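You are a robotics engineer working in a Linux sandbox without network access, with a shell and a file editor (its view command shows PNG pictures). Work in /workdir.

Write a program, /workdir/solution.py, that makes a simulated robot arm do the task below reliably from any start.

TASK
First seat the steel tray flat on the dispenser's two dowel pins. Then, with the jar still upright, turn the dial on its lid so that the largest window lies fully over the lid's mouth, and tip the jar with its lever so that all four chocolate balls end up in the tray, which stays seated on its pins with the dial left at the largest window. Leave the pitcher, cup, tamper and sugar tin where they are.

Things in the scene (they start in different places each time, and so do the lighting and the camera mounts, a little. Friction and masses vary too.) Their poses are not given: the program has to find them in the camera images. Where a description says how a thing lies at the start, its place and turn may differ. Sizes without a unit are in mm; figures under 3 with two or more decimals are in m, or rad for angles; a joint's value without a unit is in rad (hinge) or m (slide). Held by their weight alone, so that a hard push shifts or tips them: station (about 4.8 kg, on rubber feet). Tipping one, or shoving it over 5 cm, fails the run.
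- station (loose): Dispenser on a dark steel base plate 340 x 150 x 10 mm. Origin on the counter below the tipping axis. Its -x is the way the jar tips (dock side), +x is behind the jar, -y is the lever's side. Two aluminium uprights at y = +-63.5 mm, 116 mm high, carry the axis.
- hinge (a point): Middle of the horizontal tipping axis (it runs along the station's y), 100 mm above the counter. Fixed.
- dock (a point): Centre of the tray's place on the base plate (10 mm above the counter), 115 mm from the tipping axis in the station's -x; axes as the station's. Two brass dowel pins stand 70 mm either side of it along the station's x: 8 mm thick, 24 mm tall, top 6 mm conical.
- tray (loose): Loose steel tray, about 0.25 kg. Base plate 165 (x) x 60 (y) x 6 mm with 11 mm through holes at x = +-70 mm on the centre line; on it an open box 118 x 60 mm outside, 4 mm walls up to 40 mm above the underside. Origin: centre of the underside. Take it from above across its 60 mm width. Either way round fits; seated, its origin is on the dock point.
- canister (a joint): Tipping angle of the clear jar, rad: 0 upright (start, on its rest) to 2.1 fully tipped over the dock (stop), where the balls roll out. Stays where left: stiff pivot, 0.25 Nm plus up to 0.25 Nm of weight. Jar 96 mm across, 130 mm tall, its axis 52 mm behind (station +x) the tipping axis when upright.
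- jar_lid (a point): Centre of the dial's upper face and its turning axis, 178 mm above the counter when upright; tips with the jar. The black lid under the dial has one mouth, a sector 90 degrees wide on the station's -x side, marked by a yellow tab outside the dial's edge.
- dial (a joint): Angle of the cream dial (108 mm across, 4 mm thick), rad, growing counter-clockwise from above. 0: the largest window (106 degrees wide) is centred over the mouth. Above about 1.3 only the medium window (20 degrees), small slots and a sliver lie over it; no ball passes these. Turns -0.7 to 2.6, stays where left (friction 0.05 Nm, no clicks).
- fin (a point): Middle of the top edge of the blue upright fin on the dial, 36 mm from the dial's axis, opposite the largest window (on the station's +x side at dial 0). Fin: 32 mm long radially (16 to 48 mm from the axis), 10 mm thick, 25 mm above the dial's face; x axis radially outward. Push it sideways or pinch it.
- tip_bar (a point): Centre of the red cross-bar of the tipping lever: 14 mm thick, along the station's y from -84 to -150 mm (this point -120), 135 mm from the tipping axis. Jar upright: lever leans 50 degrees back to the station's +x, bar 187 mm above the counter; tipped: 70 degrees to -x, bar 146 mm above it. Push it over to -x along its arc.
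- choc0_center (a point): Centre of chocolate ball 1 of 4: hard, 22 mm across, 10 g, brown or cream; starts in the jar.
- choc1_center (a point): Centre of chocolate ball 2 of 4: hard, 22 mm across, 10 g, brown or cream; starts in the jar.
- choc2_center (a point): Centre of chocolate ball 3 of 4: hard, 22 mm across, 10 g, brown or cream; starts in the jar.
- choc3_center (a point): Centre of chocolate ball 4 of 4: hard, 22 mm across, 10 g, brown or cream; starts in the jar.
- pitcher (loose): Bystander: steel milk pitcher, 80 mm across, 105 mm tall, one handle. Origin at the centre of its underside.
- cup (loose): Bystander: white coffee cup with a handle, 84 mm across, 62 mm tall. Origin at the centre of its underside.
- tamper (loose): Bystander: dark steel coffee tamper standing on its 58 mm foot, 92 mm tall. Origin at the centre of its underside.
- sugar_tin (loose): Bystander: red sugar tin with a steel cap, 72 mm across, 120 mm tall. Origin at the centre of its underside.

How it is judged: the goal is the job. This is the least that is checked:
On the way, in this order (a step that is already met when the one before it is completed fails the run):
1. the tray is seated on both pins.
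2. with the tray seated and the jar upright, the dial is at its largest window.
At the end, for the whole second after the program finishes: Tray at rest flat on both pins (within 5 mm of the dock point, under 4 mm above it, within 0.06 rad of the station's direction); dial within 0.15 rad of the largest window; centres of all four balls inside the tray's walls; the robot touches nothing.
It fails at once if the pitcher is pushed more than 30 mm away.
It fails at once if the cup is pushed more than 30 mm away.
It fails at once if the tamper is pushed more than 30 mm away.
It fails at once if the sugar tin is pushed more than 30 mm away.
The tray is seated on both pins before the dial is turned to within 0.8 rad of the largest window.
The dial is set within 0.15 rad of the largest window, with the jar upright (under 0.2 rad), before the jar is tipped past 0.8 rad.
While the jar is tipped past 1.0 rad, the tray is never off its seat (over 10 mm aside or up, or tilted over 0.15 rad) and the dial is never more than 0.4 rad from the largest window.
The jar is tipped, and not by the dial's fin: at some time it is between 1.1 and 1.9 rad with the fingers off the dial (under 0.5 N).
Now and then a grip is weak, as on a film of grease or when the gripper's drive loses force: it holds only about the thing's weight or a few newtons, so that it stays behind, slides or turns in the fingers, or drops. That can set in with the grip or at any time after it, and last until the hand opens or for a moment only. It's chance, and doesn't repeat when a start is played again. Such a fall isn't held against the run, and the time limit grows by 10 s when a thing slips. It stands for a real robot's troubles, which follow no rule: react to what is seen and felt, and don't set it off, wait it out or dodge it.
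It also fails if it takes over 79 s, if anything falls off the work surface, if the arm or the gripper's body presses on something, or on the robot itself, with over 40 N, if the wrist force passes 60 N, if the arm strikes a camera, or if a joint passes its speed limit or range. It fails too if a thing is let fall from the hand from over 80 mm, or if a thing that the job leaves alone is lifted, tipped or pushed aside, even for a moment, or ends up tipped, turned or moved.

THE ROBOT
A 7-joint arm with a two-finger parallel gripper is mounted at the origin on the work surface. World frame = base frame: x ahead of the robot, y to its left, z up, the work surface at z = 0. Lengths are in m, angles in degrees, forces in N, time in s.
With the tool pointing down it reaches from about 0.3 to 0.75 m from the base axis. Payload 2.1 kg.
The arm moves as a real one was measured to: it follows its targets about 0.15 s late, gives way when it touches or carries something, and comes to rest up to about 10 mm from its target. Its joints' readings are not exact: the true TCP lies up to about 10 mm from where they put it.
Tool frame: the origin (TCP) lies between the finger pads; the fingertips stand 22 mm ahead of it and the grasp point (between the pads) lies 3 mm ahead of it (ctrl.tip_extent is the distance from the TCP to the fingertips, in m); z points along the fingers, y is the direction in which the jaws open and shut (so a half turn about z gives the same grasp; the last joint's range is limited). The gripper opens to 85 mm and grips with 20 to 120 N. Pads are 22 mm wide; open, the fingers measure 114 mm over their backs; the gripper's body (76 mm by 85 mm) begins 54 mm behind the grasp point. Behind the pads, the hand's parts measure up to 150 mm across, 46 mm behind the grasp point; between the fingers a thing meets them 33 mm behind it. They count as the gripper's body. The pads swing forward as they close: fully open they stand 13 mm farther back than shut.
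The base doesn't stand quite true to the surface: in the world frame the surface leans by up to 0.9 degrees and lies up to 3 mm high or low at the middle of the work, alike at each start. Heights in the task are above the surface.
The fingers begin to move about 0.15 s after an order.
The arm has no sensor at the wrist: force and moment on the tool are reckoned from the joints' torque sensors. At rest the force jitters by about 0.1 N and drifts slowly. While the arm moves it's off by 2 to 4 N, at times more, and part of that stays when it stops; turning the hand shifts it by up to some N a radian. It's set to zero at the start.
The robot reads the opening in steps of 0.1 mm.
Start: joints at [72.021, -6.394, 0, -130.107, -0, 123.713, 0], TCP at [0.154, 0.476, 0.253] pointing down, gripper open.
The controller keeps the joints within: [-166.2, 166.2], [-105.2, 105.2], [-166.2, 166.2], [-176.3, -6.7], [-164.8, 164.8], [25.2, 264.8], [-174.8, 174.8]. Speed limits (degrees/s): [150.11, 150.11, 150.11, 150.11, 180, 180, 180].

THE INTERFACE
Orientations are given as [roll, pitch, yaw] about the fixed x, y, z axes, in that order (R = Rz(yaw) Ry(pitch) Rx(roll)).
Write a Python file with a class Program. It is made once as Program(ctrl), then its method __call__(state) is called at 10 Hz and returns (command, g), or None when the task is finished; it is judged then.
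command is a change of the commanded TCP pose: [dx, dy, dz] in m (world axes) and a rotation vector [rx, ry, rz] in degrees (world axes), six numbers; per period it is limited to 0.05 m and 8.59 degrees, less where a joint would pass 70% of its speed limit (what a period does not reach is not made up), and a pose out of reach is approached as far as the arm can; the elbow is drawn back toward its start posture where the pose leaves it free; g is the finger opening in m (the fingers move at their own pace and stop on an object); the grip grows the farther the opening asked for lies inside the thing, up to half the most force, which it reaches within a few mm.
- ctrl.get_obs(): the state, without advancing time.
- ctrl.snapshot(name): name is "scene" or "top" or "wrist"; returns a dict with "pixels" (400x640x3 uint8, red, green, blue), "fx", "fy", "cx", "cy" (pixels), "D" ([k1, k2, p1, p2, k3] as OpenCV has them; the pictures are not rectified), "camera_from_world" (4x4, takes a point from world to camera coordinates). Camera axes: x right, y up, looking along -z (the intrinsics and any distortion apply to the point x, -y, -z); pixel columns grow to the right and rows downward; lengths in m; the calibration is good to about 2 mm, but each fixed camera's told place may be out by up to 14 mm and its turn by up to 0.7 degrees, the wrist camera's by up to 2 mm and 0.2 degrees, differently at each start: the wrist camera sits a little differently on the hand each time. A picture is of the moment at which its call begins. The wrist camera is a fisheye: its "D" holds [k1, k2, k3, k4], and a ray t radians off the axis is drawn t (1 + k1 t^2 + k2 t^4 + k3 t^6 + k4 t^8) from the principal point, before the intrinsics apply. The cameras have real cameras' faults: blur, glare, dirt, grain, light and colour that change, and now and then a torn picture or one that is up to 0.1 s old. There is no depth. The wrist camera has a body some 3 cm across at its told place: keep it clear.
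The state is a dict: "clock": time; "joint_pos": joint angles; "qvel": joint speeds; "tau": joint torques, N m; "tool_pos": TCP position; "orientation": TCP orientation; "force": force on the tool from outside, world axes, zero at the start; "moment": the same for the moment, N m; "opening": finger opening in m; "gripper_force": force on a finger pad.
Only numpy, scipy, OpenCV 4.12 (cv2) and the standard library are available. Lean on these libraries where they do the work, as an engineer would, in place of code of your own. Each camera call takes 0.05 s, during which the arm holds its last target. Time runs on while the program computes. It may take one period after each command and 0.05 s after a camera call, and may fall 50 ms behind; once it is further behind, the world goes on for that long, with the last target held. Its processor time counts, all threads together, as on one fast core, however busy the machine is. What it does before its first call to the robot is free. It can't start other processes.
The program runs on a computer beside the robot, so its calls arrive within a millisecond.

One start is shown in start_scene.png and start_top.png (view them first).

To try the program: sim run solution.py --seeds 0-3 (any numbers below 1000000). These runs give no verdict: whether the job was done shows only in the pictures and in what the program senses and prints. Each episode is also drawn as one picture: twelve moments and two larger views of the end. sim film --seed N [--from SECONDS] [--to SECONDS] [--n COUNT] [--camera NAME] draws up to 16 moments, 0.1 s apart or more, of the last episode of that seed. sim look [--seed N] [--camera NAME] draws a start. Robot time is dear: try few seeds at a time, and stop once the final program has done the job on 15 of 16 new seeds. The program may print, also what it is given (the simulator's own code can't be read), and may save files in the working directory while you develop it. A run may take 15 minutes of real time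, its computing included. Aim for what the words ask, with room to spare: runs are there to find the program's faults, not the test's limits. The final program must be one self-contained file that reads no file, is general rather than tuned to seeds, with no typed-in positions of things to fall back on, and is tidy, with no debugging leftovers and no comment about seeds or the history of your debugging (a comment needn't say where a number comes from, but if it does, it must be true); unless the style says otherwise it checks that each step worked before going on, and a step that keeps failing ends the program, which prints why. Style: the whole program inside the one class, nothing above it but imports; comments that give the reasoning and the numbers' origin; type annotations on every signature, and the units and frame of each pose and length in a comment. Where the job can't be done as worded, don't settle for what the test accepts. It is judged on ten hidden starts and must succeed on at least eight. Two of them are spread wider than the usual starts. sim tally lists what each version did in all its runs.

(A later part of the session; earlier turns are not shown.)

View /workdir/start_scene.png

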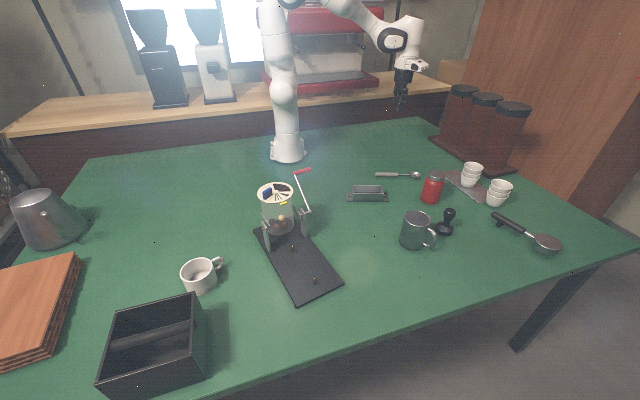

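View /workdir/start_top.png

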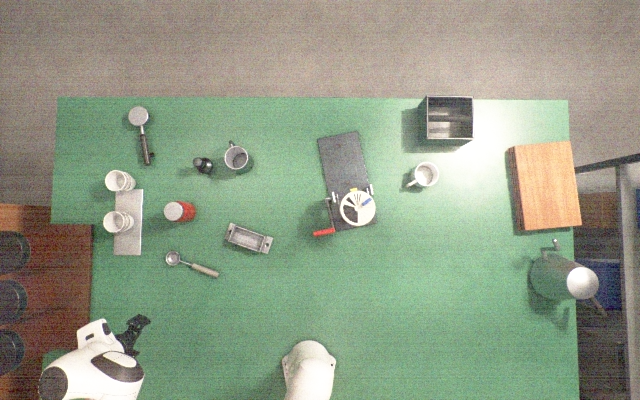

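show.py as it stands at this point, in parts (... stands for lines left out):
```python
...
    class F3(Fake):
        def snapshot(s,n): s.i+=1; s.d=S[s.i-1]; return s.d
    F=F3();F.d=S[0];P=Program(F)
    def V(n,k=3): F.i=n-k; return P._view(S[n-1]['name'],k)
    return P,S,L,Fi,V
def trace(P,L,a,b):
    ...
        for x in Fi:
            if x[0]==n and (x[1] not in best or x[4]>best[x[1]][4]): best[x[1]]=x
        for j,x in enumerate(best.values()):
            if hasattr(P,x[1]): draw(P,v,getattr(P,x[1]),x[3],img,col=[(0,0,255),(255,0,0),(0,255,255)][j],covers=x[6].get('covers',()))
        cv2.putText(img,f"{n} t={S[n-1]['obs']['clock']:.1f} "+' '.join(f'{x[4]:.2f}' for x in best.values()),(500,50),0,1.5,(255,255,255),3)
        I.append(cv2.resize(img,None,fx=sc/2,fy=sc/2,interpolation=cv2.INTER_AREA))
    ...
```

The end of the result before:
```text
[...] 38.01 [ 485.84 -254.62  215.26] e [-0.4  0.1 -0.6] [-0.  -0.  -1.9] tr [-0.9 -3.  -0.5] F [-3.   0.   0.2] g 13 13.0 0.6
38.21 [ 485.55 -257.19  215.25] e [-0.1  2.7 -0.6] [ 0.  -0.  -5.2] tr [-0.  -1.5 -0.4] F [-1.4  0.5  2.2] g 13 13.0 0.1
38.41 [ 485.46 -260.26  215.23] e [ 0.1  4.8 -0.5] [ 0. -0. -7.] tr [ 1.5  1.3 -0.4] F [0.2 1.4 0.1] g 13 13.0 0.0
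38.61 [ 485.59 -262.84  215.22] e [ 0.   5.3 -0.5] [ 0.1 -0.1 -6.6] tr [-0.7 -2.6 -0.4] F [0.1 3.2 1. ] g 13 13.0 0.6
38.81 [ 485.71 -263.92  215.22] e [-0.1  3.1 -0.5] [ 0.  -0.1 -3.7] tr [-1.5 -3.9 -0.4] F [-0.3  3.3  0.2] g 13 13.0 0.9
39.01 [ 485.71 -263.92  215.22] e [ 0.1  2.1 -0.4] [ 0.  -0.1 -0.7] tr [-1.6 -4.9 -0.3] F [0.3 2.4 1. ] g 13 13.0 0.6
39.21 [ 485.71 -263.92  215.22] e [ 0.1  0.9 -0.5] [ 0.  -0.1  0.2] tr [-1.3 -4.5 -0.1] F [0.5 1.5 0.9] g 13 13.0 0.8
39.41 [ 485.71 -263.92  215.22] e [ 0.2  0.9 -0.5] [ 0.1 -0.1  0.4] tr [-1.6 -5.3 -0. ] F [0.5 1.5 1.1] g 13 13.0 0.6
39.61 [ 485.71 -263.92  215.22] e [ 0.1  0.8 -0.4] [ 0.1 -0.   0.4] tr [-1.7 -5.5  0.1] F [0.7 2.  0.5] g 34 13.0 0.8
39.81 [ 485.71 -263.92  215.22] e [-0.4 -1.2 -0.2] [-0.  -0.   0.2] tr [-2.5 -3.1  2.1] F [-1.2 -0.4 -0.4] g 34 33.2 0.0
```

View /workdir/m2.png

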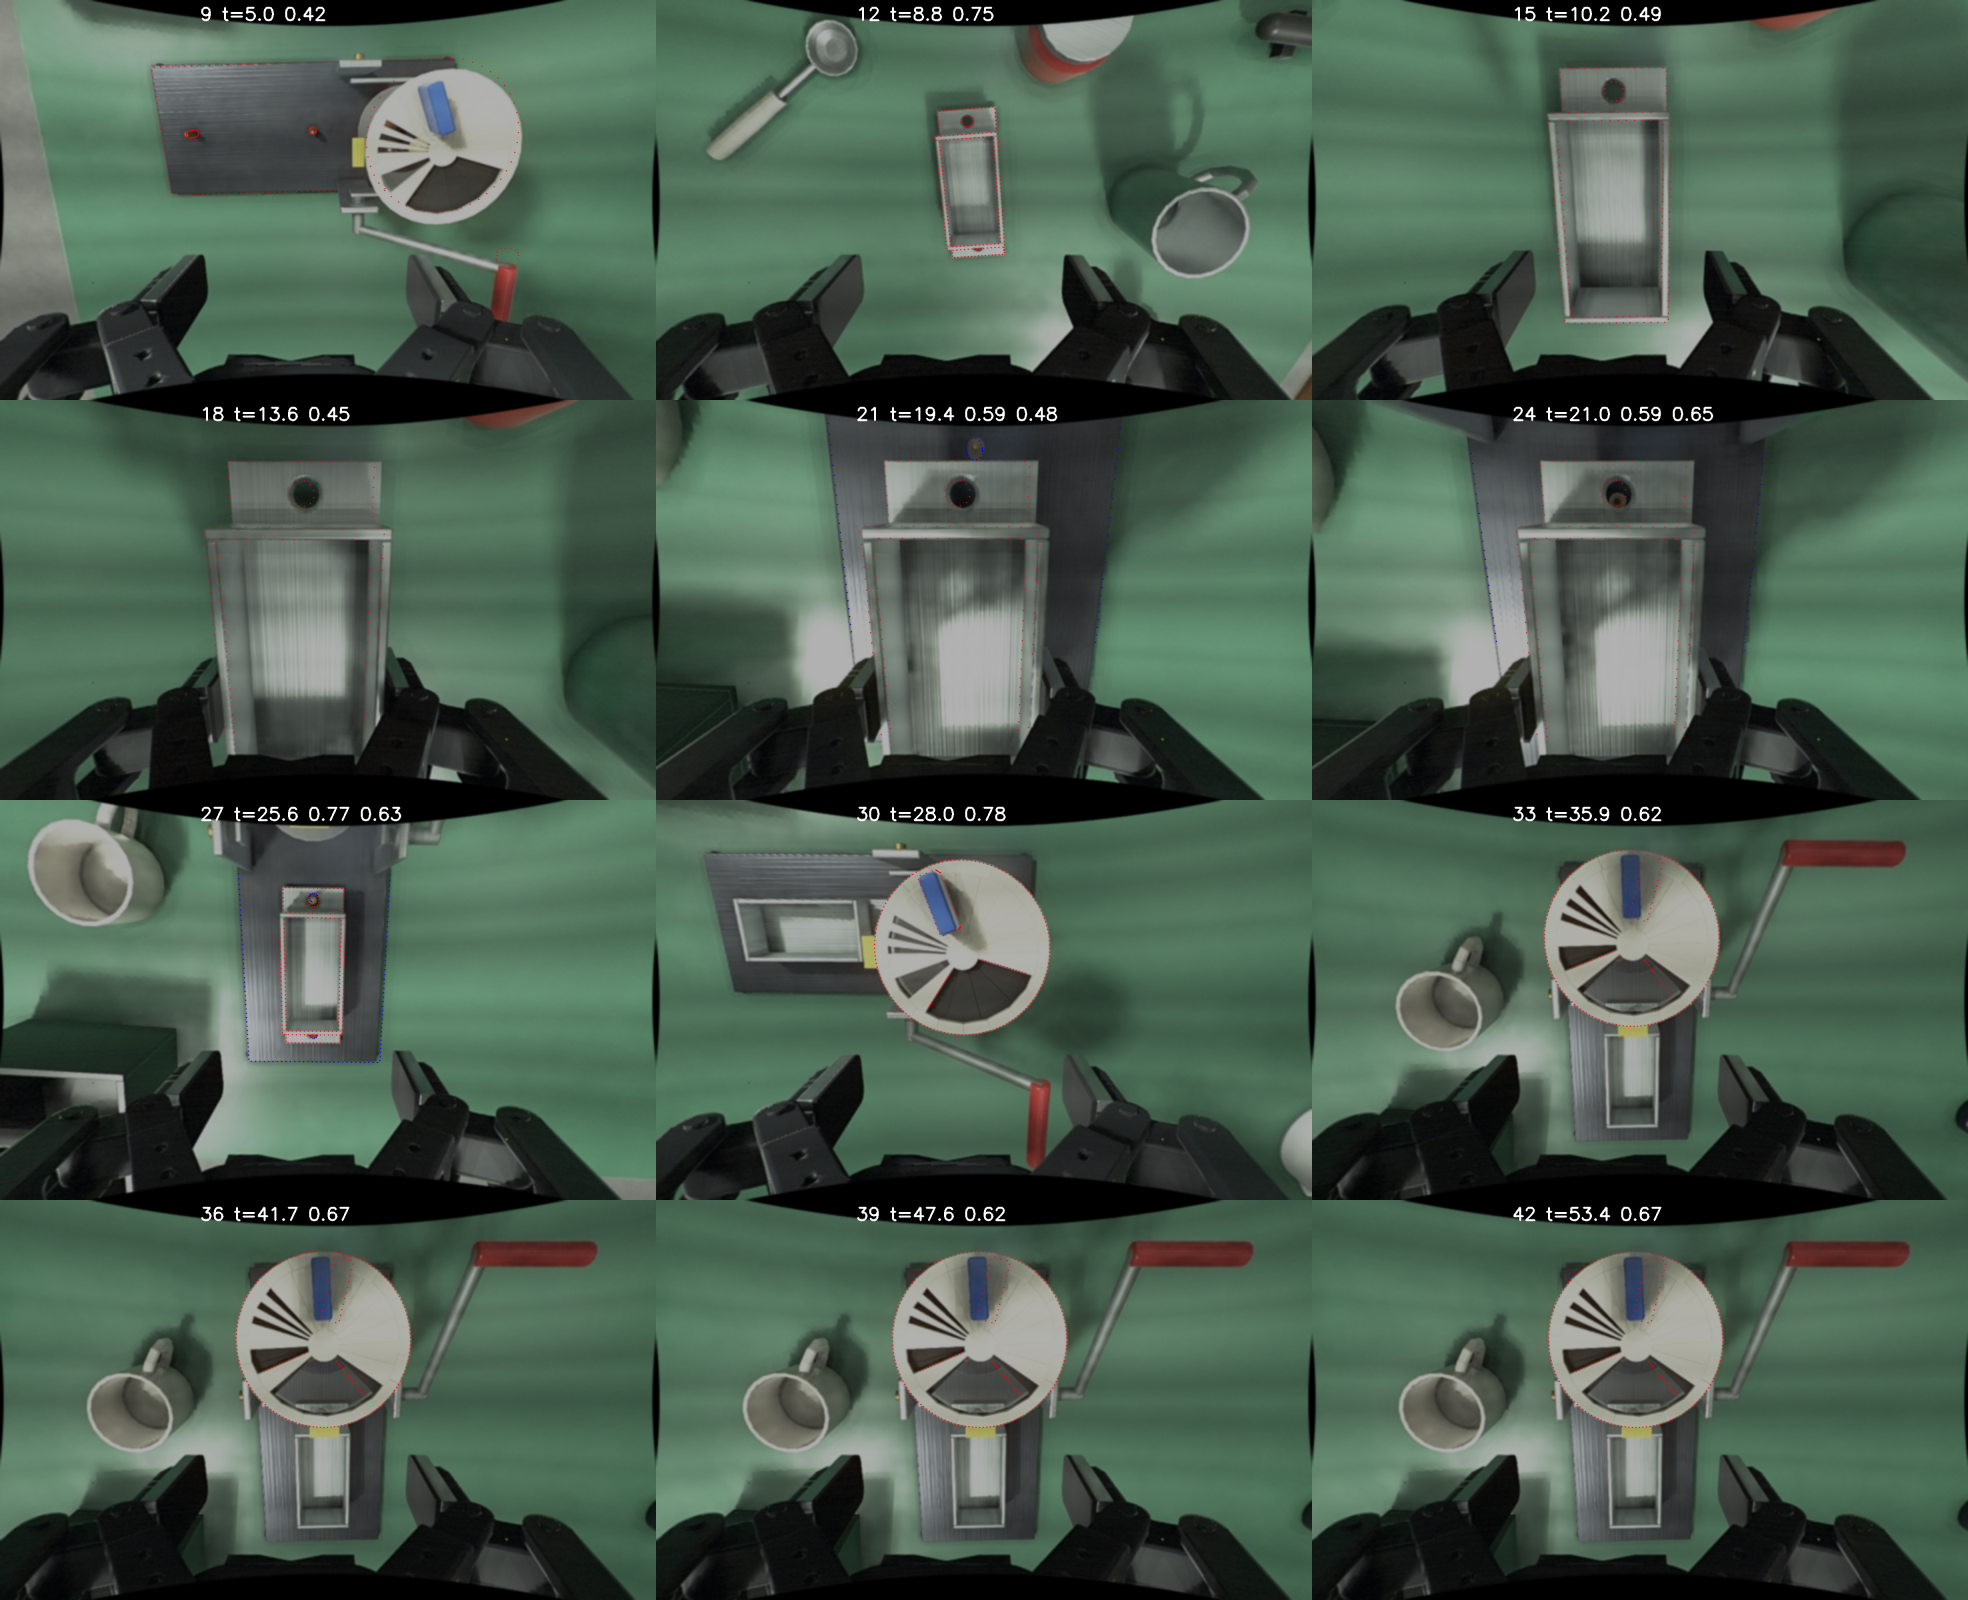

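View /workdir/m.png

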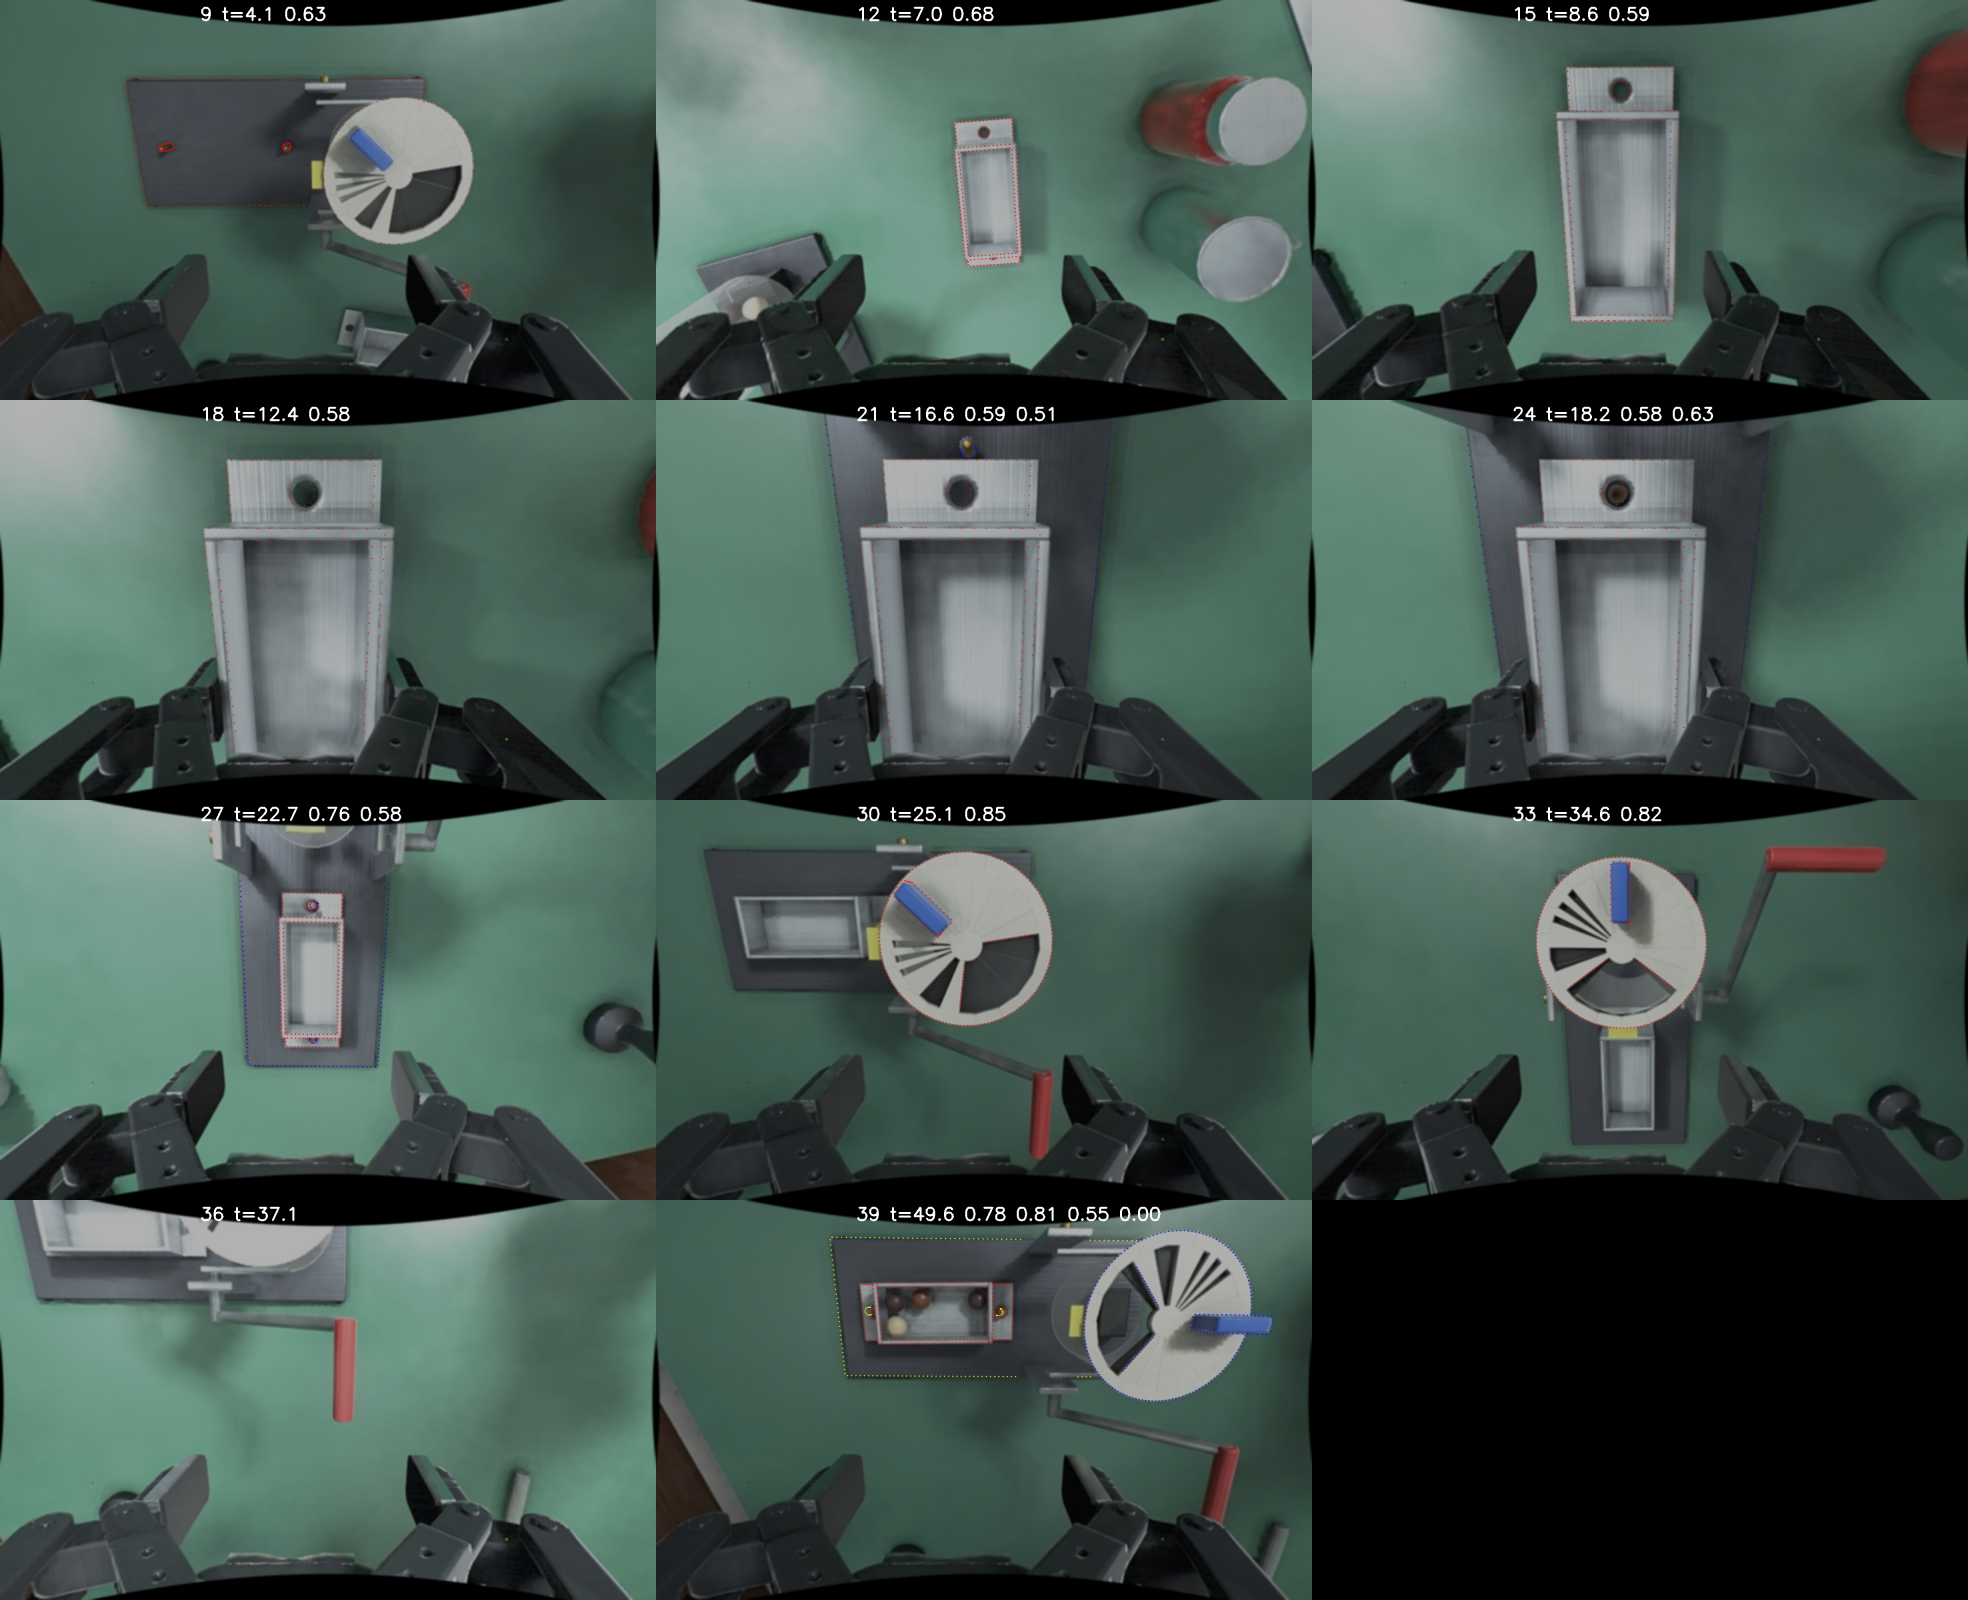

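```bash
cd /workdir; cp solution.py v1.py; python3 - <<'E'
s=open('head.py').read()
def cut(a,b,new):
    global s
    i=s.index(a);j=s.index(b,i) if b else len(s);s=s[:i]+new+s[j:]
cut("        def __init__(self, pixels","            self.projection",'''        def __init__(self, pixels: np.ndarray, matrix: np.ndarray, camera: np.ndarray,
                     hand: np.ndarray, fingers: Sequence[np.ndarray]) -> None:
            """`pixels` are RGBA, clear outside the picture; `fingers` are the world corners of
            convex blocks to be masked out."""
            self.camera = camera  # pose of the camera
            self.hand = hand  # pose of the TCP when the picture was taken
''')
s=s.replace('''            self.valid = cv2.erode(pixels[..., 3], np.ones((7, 7), np.uint8)) == 255
''','''            mask = cv2.erode(pixels[..., 3], np.ones((7, 7), np.uint8))
            for block in fingers:
                cv2.fillConvexPoly(mask, cv2.convexHull(self.project(block).astype(np.int32)), 0)
            self.valid = mask == 255
''')
cut('        if name != "wrist":','    def _tcp','''        hand = self._tcp(state)
        blocks = self._hand_blocks(state["opening"]) if name == "wrist" else []
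        return self.View(pixels, matrix, camera, hand, [self._apply(hand, block) for block in blocks])

    def _hand_blocks(self, opening: float) -> list[np.ndarray]:
        """Corners, in the tool frame, of blocks that cover the gripper in wrist pictures."""
        # The pads swing back as they open: a parabola through the sheet's 13 mm at 85 mm.
        tip = self.ctrl.tip_extent - 0.013 * (opening / self.OPEN) ** 2 + 0.002
        inner = opening / 2 - 0.002
        blocks = [self._box(-0.022, 0.022, -0.045, 0.045, -0.100, -0.062)]
        for side in (-1, 1):
            blocks += [self._box(-0.013, 0.013, side * inner, side * (inner + 0.019), -0.060, tip),
                       self._box(-0.022, 0.022, side * (inner - 0.004), side * 0.080,
                                 -0.100, tip - 0.037)]
        return blocks

''')
cut('    def _view(self','        matrix, maps =','''    def _view(self, name: str) -> View:
        """A picture of a still scene. The median of three frames drops a torn or stale one."""
        first, shot = self.ctrl.snapshot(name), self.ctrl.snapshot(name)
        state = self.ctrl.get_obs()
        a, b, c = first["pixels"], shot["pixels"], self.ctrl.snapshot(name)["pixels"]
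        pixels = np.maximum(np.minimum(a, b), np.minimum(np.maximum(a, b), c))
''')
s=s.replace('''        first, shot = self.ctrl.snapshot(name), self.ctrl.snapshot(name)
        state = self.ctrl.get_obs()
''','''        first = self.ctrl.snapshot(name)
        state, shot = self.ctrl.get_obs(), self.ctrl.snapshot(name)
''')
cut("    def _hand_solids","    def _hidden","")
s=s.replace('''[(pose, shape.solids), (view.hand, self._hand_solids(view.opening)),
                              *covers]:''','''[(pose, shape.solids), *covers]:''')
cut("    def _match_edges",None,'''    def _probe(self, view: View, points: np.ndarray, tangents: np.ndarray, pose: np.ndarray,
               span: int) -> tuple[np.ndarray, np.ndarray, np.ndarray]:
        """Looks up to `span` pixels to either side of each edge point of a thing at `pose`.

        Returns how a shift and turn of the thing moves each point across its edge (N x 6,
        pixels per m or rad), and for each pixel probed (N x 2 span + 1) the exact place and
        the weight, 0 to 1, of a picture edge there that runs the right way.
        """
        world = self._apply(pose, points)
        pixels = view.project(world)
        motion = np.stack([view.project(world + 1e-5 * axis) - pixels for axis in np.eye(3)], 2) / 1e-5
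        along = np.einsum("nij,nj->ni", motion, tangents @ pose[:3, :3].T)
        normals = along[:, ::-1] * [1, -1] / (np.linalg.norm(along, axis=1, keepdims=True) + 1e-9)
        pull = np.einsum("nij,ni->nj", motion, normals)

        offsets = np.arange(-span - 1, span + 2)
        probes = pixels[:, None] + offsets[:, None] * normals[:, None]
        du, dv = view.sample(view.slope_u, probes), view.sample(view.slope_v, probes)
        nu, nv = normals.T[:, :, None, None].astype(np.float32)
        across = np.linalg.norm(du * nu + dv * nv, axis=2)
        askew = np.linalg.norm(du * nv - dv * nu, axis=2)
        before, slope, after = across[:, :-2], across[:, 1:-1], across[:, 2:]
        is_peak = (slope >= before) & (slope > after) & view.inside(probes[:, 1:-1])
        places = offsets[1:-1] + is_peak * 0.5 * (after - before) / np.maximum(
            2 * slope - before - after, 1e-6)
        strength = np.maximum(slope - 1.5 * askew[:, 1:-1] - view.grain, 0.0)
        return (np.c_[pull, np.cross(world - pose[:3, 3], pull)], places,
                is_peak * strength / (strength + 2.0 + view.grain))

    def _likely_changes(self, jacobian: np.ndarray, weights: np.ndarray,
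                        prior: np.ndarray) -> list[np.ndarray]:
        """Up to four distinct pose changes that put many probed points on picture edges, by a
        random search that narrows in stages. Walls, bevels and shadows give edges a few pixels
        apart, on which a plain descent would get stuck."""
        count, span = len(weights), weights.shape[1] // 2
        random = np.random.default_rng(0)
        motion = jacobian.T @ jacobian / count  # mean squared pixel motion of a change
        changes = random.multivariate_normal(np.zeros(6), np.linalg.inv(prior), 1500)
        for blur in (5.0, 3.5, 2.5, 1.5):
            reward = np.max([np.roll(weights, shift, axis=1) * np.exp(-0.5 * (shift / blur) ** 2)
                             for shift in range(-int(2 * blur), int(2 * blur) + 1)], axis=0)
            cells = np.clip(changes @ jacobian.T + span + 0.5, 0, 2 * span).astype(int)
            merit = (reward[np.arange(count), cells].mean(axis=1)
                     - 0.003 * np.einsum("ni,ij,nj->n", changes, prior, changes))
            ranked = changes[np.argsort(-merit)[:60]]
            jitter = np.linalg.inv(motion / (0.4 * blur) ** 2 + 4 * prior)
            changes = np.vstack([ranked, ranked.repeat(15, axis=0)
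                                 + random.multivariate_normal(np.zeros(6), jitter, 900)])
        distinct = [ranked[0]]
        for change in ranked:
            if len(distinct) < 4 and all((change - other) @ motion @ (change - other) > 2.0
                                         for other in distinct):
                distinct.append(change)
        return distinct

    def _fit(self, view: View, shape: Shape, guess: np.ndarray, spread: Sequence[float],
             covers: Sequence[tuple] = ()) -> Fit:
        """Pulls a shape's edges onto a wrist picture's. `spread` is how far the guess may be out:
        standard deviations of the shift along, and the turn about, the thing's own axes."""
        points, tangents = self._visible_edges(view, shape, guess, covers)
        best = self.Fit(guess, 0.0)
        if len(points) < 20:
            return best
        axes = np.kron(np.eye(2), guess[:3, :3])
        prior = axes @ np.diag(np.asarray(spread, float) ** -2) @ axes.T
        pixel_noise = 2.0  # well above one point's, as neighbouring points err alike
        jacobian, _, weights = self._probe(view, points, tangents, guess, 40)
        for change in self._likely_changes(jacobian, weights, prior):
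            pose = self._moved(guess, change)
            points, tangents = self._visible_edges(view, shape, pose, covers)
            if len(points) < 20:
                continue
            for blur in (3.0, 2.2, 1.6, 1.2, 1.2):  # pixels within which an edge attracts
                jacobian, places, weights = self._probe(view, points, tangents, pose, int(2.5 * blur))
                weights = weights * np.exp(-0.5 * (places / blur) ** 2)
                nearest = np.arange(len(points)), weights.argmax(axis=1)
                weighted = jacobian.T * weights[nearest] / pixel_noise ** 2
                pose = self._moved(pose, np.linalg.solve(
                    weighted @ jacobian + prior,
                    weighted @ places[nearest] + prior @ self._difference(guess, pose)))
            if weights[nearest].mean() > best.score:
                best = self.Fit(pose, float(weights[nearest].mean()))
        return best

    def _locate(self, view: View, sketch: Shape, shape: Shape, guess: np.ndarray,
                reach: float, turn: float, lean: float) -> Fit:
        """Finds a thing in a wrist picture within `reach` and `turn` of the guess, leaning
        by up to about `lean`."""
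        step = 0.002
        low, high = guess[:2, 3] - reach, guess[:2, 3] + reach
        yaws = self._yaw(guess) + np.arange(-turn, turn + 1e-6, np.radians(1.5))
        scores = self._sweep(view, sketch, low, high, step, yaws, guess[2, 3])
        return max((self._fit(view, shape, peak.pose, (0.004, 0.004, 0.008, lean, lean, 0.02))
                    for peak in self._peaks(scores, low, step, yaws, 0.004, 2, guess[2, 3])),
                   key=lambda fit: fit.score)
''')
s=s.replace('''        self.dial_shape = self._shape([self._circle(0.0, 0.0, 0.054, 72), *window], 0.002,
                                      [fin], [fin])
''','''        self.disc_shape = self._shape([self._circle(0.0, 0.0, 0.054, 72)], 0.005)
        self.dial_shape = self._shape([self._circle(0.0, 0.0, 0.054, 72), *window], 0.003,
                                      [fin], [fin])
''')
open('head.py','w').write(s)
s=open('tail.py').read()
s=s.replace('''(2 * error, 2 * error, 0.004, 0.006, 0.006, 0.008), self._around(error),
                        covers=[''','''(error, error, 0.003, 0.005, 0.005, 0.008), [''')
s=s.replace('''(0.005, 0.002, 0.005, 0.008, 0.05, 0.01),
                        [(0, 0, 0), (0, 0, -0.005), (0, 0, -0.010)], 6.0)''','''(0.003, 0.0015, 0.004, 0.006, 0.03, 0.008))''')
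s=s.replace('''(0.01, 0.01, 0.005, 0.01, 0.01, 0.03),
                        self._around(0.004), 6.0)''','''(0.004, 0.004, 0.004, 0.008, 0.008, 0.015))''')
cut("    def _read_dial","    def _measure_dial",'''    def _read_dial(self, view: View) -> Optional[tuple[np.ndarray, float]]:
        """The dial's pose and angle. Its rim gives its centre, the blue fin the angle roughly,
        and the edges of the fin and the large window give it exactly."""
        lid = self._fit(view, self.disc_shape, self.station @ self._pose(self.LID),
                        (0.005, 0.005, 0.004, 0.005, 0.005, 0.001)).pose
        fin = self._box(0.022, 0.042, -0.002, 0.002, 0.010, 0.022)
        rough = self._angle_of_colour(view, lambda angle: self._apply(lid @ self._pose(yaw=angle), fin),
                                      np.arange(-0.7, 2.6, 0.02), (-1.0, 0.0, 1.0))
        if rough is None:
            return None
        fit = self._fit(view, self.dial_shape, lid @ self._pose(yaw=rough),
                        (0.002, 0.002, 0.003, 0.01, 0.02, 0.04))
        angle = self._yaw(np.linalg.inv(self.station) @ fit.pose)
        return (fit.pose, angle) if fit.score > self.GOOD_FIT else None

''')
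cut("    def _is_seated","    def _seat_tray",'''    def _is_seated(self, view: View, tray: np.ndarray) -> bool:
        """Whether the tray is on both pins. So near the dock it can lie level and low in no
        other way: on one pin it leans by 0.15 rad, and on both it stands 24 mm high."""
        if np.linalg.norm(tray[:2, 3] - self._dock()[:2, 3]) > 0.02:
            return False
        self._refit_dock(view, tray, 0.004)
        offset = np.linalg.inv(self._dock()) @ tray
        return (np.linalg.norm(offset[:2, 3]) < 0.009 and offset[2, 3] < self.PIN_HEIGHT / 2
                and abs(self._wrap(self._yaw(offset), np.pi)) < 0.05 and offset[2, 2] > np.cos(0.07))

''')
s=s.replace("guess, 0.06, 0.11, 0.015)","guess, 0.06, 0.11, 0.02)").replace("doubt = 0.09, 0.8, 0.2","doubt = 0.09, 0.8, 0.1")
open('tail.py','w').write(s)
s=open('show.py').read()
s=s.replace("return P._view(S[n-1]['name'],k)","F.d=S[n-2]; return P._view(S[n-1]['name'])").replace("covers=x[6].get('covers',())","covers=x[5][1] if len(x[5])==2 and x[1]=='dock_shape' else ()")
open('show.py','w').write(s)
E
sh mk.sh; cat > t5.py <<'E'
from show import *
SP={'dock_shape':(.004,.004,.003,.005,.005,.008),'station_shape':(.004,.004,.008,.02,.02,.02)}
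I=[]
for f in sorted(glob.glob('data/r166*')):
  P,S,L,Fi,V=load(f);print(f);done=set()
  for n,name,guess,pose,score,a,k in Fi:
    if name=='balls' or (n,name) in done: continue
    done.add((n,name));v=V(n);t=time.time()
    if name=='dial_shape':
      P.station=[x for x in Fi if x[0]<=n and x[1] in SP and x[4]>.4][-1][3];r=P._read_dial(v);print(n,name,r and (ps(r[0]),round(r[1],3)));continue
    sp=SP.get(name) or ((.003,.0015,.004,.006,.03,.008) if a[0][1]==.002 else (.004,.004,.008,.015,.015,.02))
    r=P._fit(v,getattr(P,name),guess,sp,k.get('covers',()));print(n,name,f'{score:.2f}->{r.score:.2f} {time.time()-t:.2f}s',ps(r.pose),(P._difference(r.pose,pose)*np.r_[1000,1000,1000,57,57,57]).round(1), ps(np.linalg.inv(v.hand)@r.pose) if a[0][1]==.002 else '')
    if n==21 and ('220' in f or '253' in f):
      if name=='tray_shape': img=draw(P,v,P.tray_shape,r.pose);img[cv2.resize(v.valid.astype(np.uint8),None,fx=2,fy=2)==0,0]=150
      else: I.append(draw(P,v,P.dock_shape,r.pose,img,col=(0,255,255),covers=k['covers']))
cv2.imwrite('m.png',grid(I,1))
E
OMP_NUM_THREADS=1 python3 t5.py
```

View /workdir/m.png

```text
data/r1663206_13453.pkl
9 station_shape 0.52->0.53 0.04s [580.93 -27.25   6.56] [   1.54   -0.1  -175.13] [ 0.  -0.4  0.  -0.1 -0.  -0.1] 
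12 tray_shape 0.75->0.75 0.02s [499.04 239.63   3.97] [ 0.13  0.73 93.05] [ 0.  0. -0.  0. -0.  0.] 
15 tray_shape 0.56->0.59 0.03s [496.27 243.05   1.36] [-0.08  1.61 93.31] [ 0.1 -0.7 -3.1 -1.  -0.1 -0.1] 
18 tray_shape 0.55->0.53 0.02s [495.12 244.21  35.05] [-0.02  0.38 93.36] [ 0.  -0.2 -1.4 -0.4  0.2 -0.1] [ 0.92 -0.62 27.17] [180.     0.23   0.09]
21 tray_shape 0.54->0.59 0.02s [720.   -15.57  56.19] [-1.2   1.66  4.42] [ 0.1 -0.2 -0.5 -0.   1.4 -0.3] [ 1.21 -0.35 25.71] [-179.98   -0.77    0.04]
21 dock_shape 0.62->0.62 0.02s [582.55 -24.42   2.54] [   1.48   -0.13 -174.77] [-0.  -0.1  0.1 -0.   0.   0. ] 
24 tray_shape 0.58->0.59 0.02s [695.71 -11.93  42.22] [-1.31  1.57  4.93] [-0.  -0.1 -1.  -0.1  1.5 -0.2] [ 1.14 -0.51 26.25] [-179.97   -0.92   -0.08]
24 dock_shape 0.61->0.62 0.01s [582.51 -23.5    2.38] [   1.48   -0.07 -174.76] [ 0.  0.  0. -0.  0. -0.] 
27 tray_shape 0.77->0.77 0.02s [699.19 -18.33  17.46] [-0.44 -0.17  4.5 ] [-0.   0.2 -0.1  0.3  0.   0. ] 
27 dock_shape 0.64->0.61 0.01s [586.2  -28.79   2.08] [   1.51    0.08 -174.88] [ 2.4 -2.3 -4.   0.  -0.1 -0. ] 
30 dial_shape ('[529.71 -24.15 185.27] [  0.32  -1.49 -89.6 ]', 1.488)
33 dial_shape ('[531.7  -26.4  184.04] [   1.66    0.07 -174.39]', 0.008)
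39 tray_shape 0.77->0.78 0.02s [697.85 -17.64  18.2 ] [-0.88 -0.19  4.52] [-0.   0.2 -0.   0.3  0.1  0. ] 
39 dial_shape ('[530.46 -26.96 184.83] [   1.17   -0.67 -175.44]', -0.008)
39 dock_shape 0.62->0.62 0.01s [585.05 -27.49   3.12] [   1.54   -0.07 -174.99] [-0.1  0.1  0.5 -0.   0.1 -0.1] 
data/r1663220_13455.pkl
9 station_shape 0.42->0.59 0.03s [ 567.54 -260.98   10.31] [   1.35   -0.5  -175.54] [-1.2  1.1  7.4 -1.9  0.8 -0.3] 
12 tray_shape 0.75->0.75 0.02s [495.95 343.56   6.38] [  0.43  -0.73 -66.44] [-0. -0. -0. -0.  0. -0.] 
15 tray_shape 0.49->0.53 0.03s [491.75 347.22   5.2 ] [  1.88  -0.34 -65.67] [ 0.3  0.2 -0.1  0.9 -1.5  0.5] 
18 tray_shape 0.45->0.56 0.02s [492.33 349.18  37.56] [  0.12  -0.72 -66.4 ] [ 2.2  0.3  7.3 -1.5 -0.4  0.1] [-1.68 -1.67 26.62] [179.96   0.17   0.18]
21 tray_shape 0.59->0.60 0.01s [ 708.3  -249.76   60.01] [ 0.56 -2.09  4.96] [ 0.3  2.4  8.2 -0.1 -1.8 -0.1] [-1.99 -1.81 27.16] [-179.64    0.26    0.38]
21 dock_shape 0.48->0.53 0.02s [ 562.52 -259.16    6.37] [  -0.53    0.49 -175.29] [-9.5 -1.8  1.4  0.3 -0.1  0.1] 
24 tray_shape 0.59->0.57 0.02s [ 683.63 -247.34   47.35] [ 0.38 -0.16  4.56] [-0.  -0.1 -0.4 -0.1  0.1  0. ] [-2.89  0.57 35.68] [-179.3    -1.75    0.31]
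24 dock_shape 0.65->0.65 0.01s [ 572.05 -257.59    7.02] [  -0.27    0.43 -175.31] [ 0.  -0.5  1.5  0.  -0.1 -0.1] 
27 tray_shape 0.77->0.76 0.02s [ 686.92 -251.75   19.55] [-0.7   0.41  4.23] [ 0.   0.2 -0.1  0.3 -0.1  0. ] 
27 dock_shape 0.63->0.64 0.02s [ 569.55 -260.09   10.06] [  -0.25    0.35 -175.55] [ 0.1  0.1 -0.5 -0.  -0.1 -0. ] 
30 dial_shape ('[ 516.98 -258.75  187.21] [ -0.04  -0.99 -65.19]', 1.926)
33 dial_shape ('[ 519.72 -259.23  186.45] [   0.87   -0.02 -174.5 ]', 0.018)
36 dial_shape ('[ 519.65 -259.26  186.5 ] [   0.88   -0.11 -173.28]', 0.039)
39 dial_shape ('[ 519.67 -259.25  186.43] [   0.88   -0.03 -173.54]', 0.035)
42 dial_shape ('[ 519.68 -259.25  186.42] [   0.88   -0.04 -173.51]', 0.035)
data/r1663243_13452.pkl
9 station_shape 0.62->0.61 0.04s [614.94 -41.5    6.92] [  0.97   0.43 171.42] [-0.1  0.  -0.1 -0.   0.   0. ] 
12 tray_shape 0.73->0.72 0.02s [555.15 367.26   4.9 ] [  0.18  -0.52 -89.18] [ 0.  -0.2 -0.4 -0.1 -0.  -0. ] 
15 tray_shape 0.79->0.77 0.02s [504.33 365.38   4.78] [  0.15  -0.16 -89.62] [-0.   0.1 -0.6  0.1  0.   0. ] 
18 tray_shape 0.61->0.62 0.02s [500.02 368.81   4.73] [  0.6   -1.32 -89.26] [ 0.1 -0.1  0.  -0.2 -0.2  0. ] 
21 tray_shape 0.61->0.60 0.02s [500.3  369.17  36.24] [  0.65  -0.11 -89.38] [-0.2  0.  -0.8  1.   0.1 -0.2] [-0.85 -0.64 26.81] [-179.8    -1.12    0.14]
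24 tray_shape 0.63->0.64 0.02s [752.79 -61.57  56.74] [-0.92 -0.03 -8.28] [-0.   0.1 -0.3  0.   0.1  0. ] [-1.31 -1.04 26.51] [-179.75   -0.59    0.03]
24 dock_shape 0.70->0.69 0.02s [614.86 -39.37   4.72] [  1.     0.56 171.72] [ 0.   0.   0.1  0.   0.1 -0. ] 
27 tray_shape 0.63->0.65 0.01s [725.63 -54.74  46.35] [-1.04 -0.48 -8.28] [-0.   0.1 -0.3  0.   0.1  0.1] [-1.31 -1.02 26.42] [-179.8    -0.57    0.02]
27 dock_shape 0.77->0.77 0.01s [614.97 -38.57   4.82] [  1.03   0.69 171.94] [-0. -0.  0.  0.  0. -0.] 
30 tray_shape 0.75->0.75 0.02s [731.32 -60.72  17.9 ] [-0.8  -0.29 -8.19] [ 0.   0.2 -0.1  0.4 -0.   0.1] 
30 dock_shape 0.61->0.65 0.01s [615.76 -43.9    7.22] [  1.01   0.79 171.61] [-1.7 -3.8  0.5  0.1 -0.1 -0.5] 
33 dial_shape ('[563.77 -27.88 185.23] [  0.76  -1.09 -95.81]', 1.608)
36 dial_shape ('[564.46 -29.37 184.09] [  1.35   0.6  174.3 ]', 0.039)
42 tray_shape 0.73->0.73 0.02s [730.98 -60.2   19.51] [-0.7  -0.25 -8.16] [-0.   0.1  0.1  0.2  0.   0. ] 
42 dial_shape ('[563.82 -30.68 184.59] [  1.31  -0.17 174.34]', 0.047)
42 dock_shape 0.57->0.57 0.02s [617.95 -42.53   4.13] [  1.08   0.66 171.65] [-0.   0.   0.2 -0.   0.  -0. ] 
data/r1663253_13451.pkl
9 station_shape 0.63->0.63 0.03s [501.18 -44.39   6.04] [  1.01   0.57 165.19] [ 0. -0. -0. -0. -0.  0.] 
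12 tray_shape 0.68->0.69 0.02s [484.55 254.62   5.49] [  0.1   -0.95 -25.97] [ 0.  0. -0.  0. -0.  0.] 
15 tray_shape 0.59->0.62 0.02s [480.47 257.76   3.43] [ -0.1   -1.39 -25.71] [-0.  -0.   0.1 -0.2 -0.3  0. ] 
18 tray_shape 0.58->0.69 0.02s [478.7  260.37  34.57] [ -0.01  -0.6  -25.75] [ 1.6  1.6  7.6 -1.  -1.9  0.2] [-2.22 -1.82 26.5 ] [-179.93   -0.36    0.08]
21 tray_shape 0.59->0.65 0.02s [634.88 -77.16  64.13] [ -0.97  -1.86 -14.8 ] [ 1.1  2.4  7.4 -0.5 -1.5  0.2] [-2.51 -1.65 27.88] [-179.84   -1.3     0.39]
21 dock_shape 0.51->0.58 0.01s [503.06 -43.2    3.85] [  0.92   0.54 165.89] [-0.  -0.1  0.6 -0.  -0.2  0.3] 
24 tray_shape 0.58->0.59 0.01s [613.7  -69.32  44.5 ] [ -0.85  -0.24 -14.11] [-0.   0.2 -0.4  0.1  0.3  0.2] [-3.44  0.69 35.68] [-179.73   -3.05    0.5 ]
24 dock_shape 0.63->0.63 0.01s [503.3  -42.19   4.03] [  0.94   0.41 165.89] [ 0.  0.  0.  0.  0. -0.] 
27 tray_shape 0.76->0.75 0.02s [616.38 -74.66  16.51] [ -0.35  -0.81 -14.02] [ 0.1  0.1 -0.3  0.2 -0.   0. ] 
27 dock_shape 0.58->0.67 0.02s [504.25 -47.57   3.04] [  1.     0.37 165.32] [-0.6 -2.9 -2.7  0.1  0.1 -0.2] 
30 dial_shape ('[450.65 -25.88 184.28] [ -0.32  -1.17 -58.04]', 2.381)
33 dial_shape ('[453.86 -28.21 183.18] [  1.32   0.44 165.01]', -0.009)
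39 tray_shape 0.78->0.77 0.02s [613.43 -73.65  17.46] [ -0.44  -0.55 -14.13] [-0.   0.1  0.   0.1  0.1  0. ] 
39 dial_shape ('[450.09 -28.39 183.41] [  1.24   0.34 164.73]', -0.007)
39 dock_shape 0.55->0.59 0.02s [501.4  -45.92   3.63] [  1.1    0.41 165.11] [-3.4  0.9 -0.4  0.   0.1  0. ]
```

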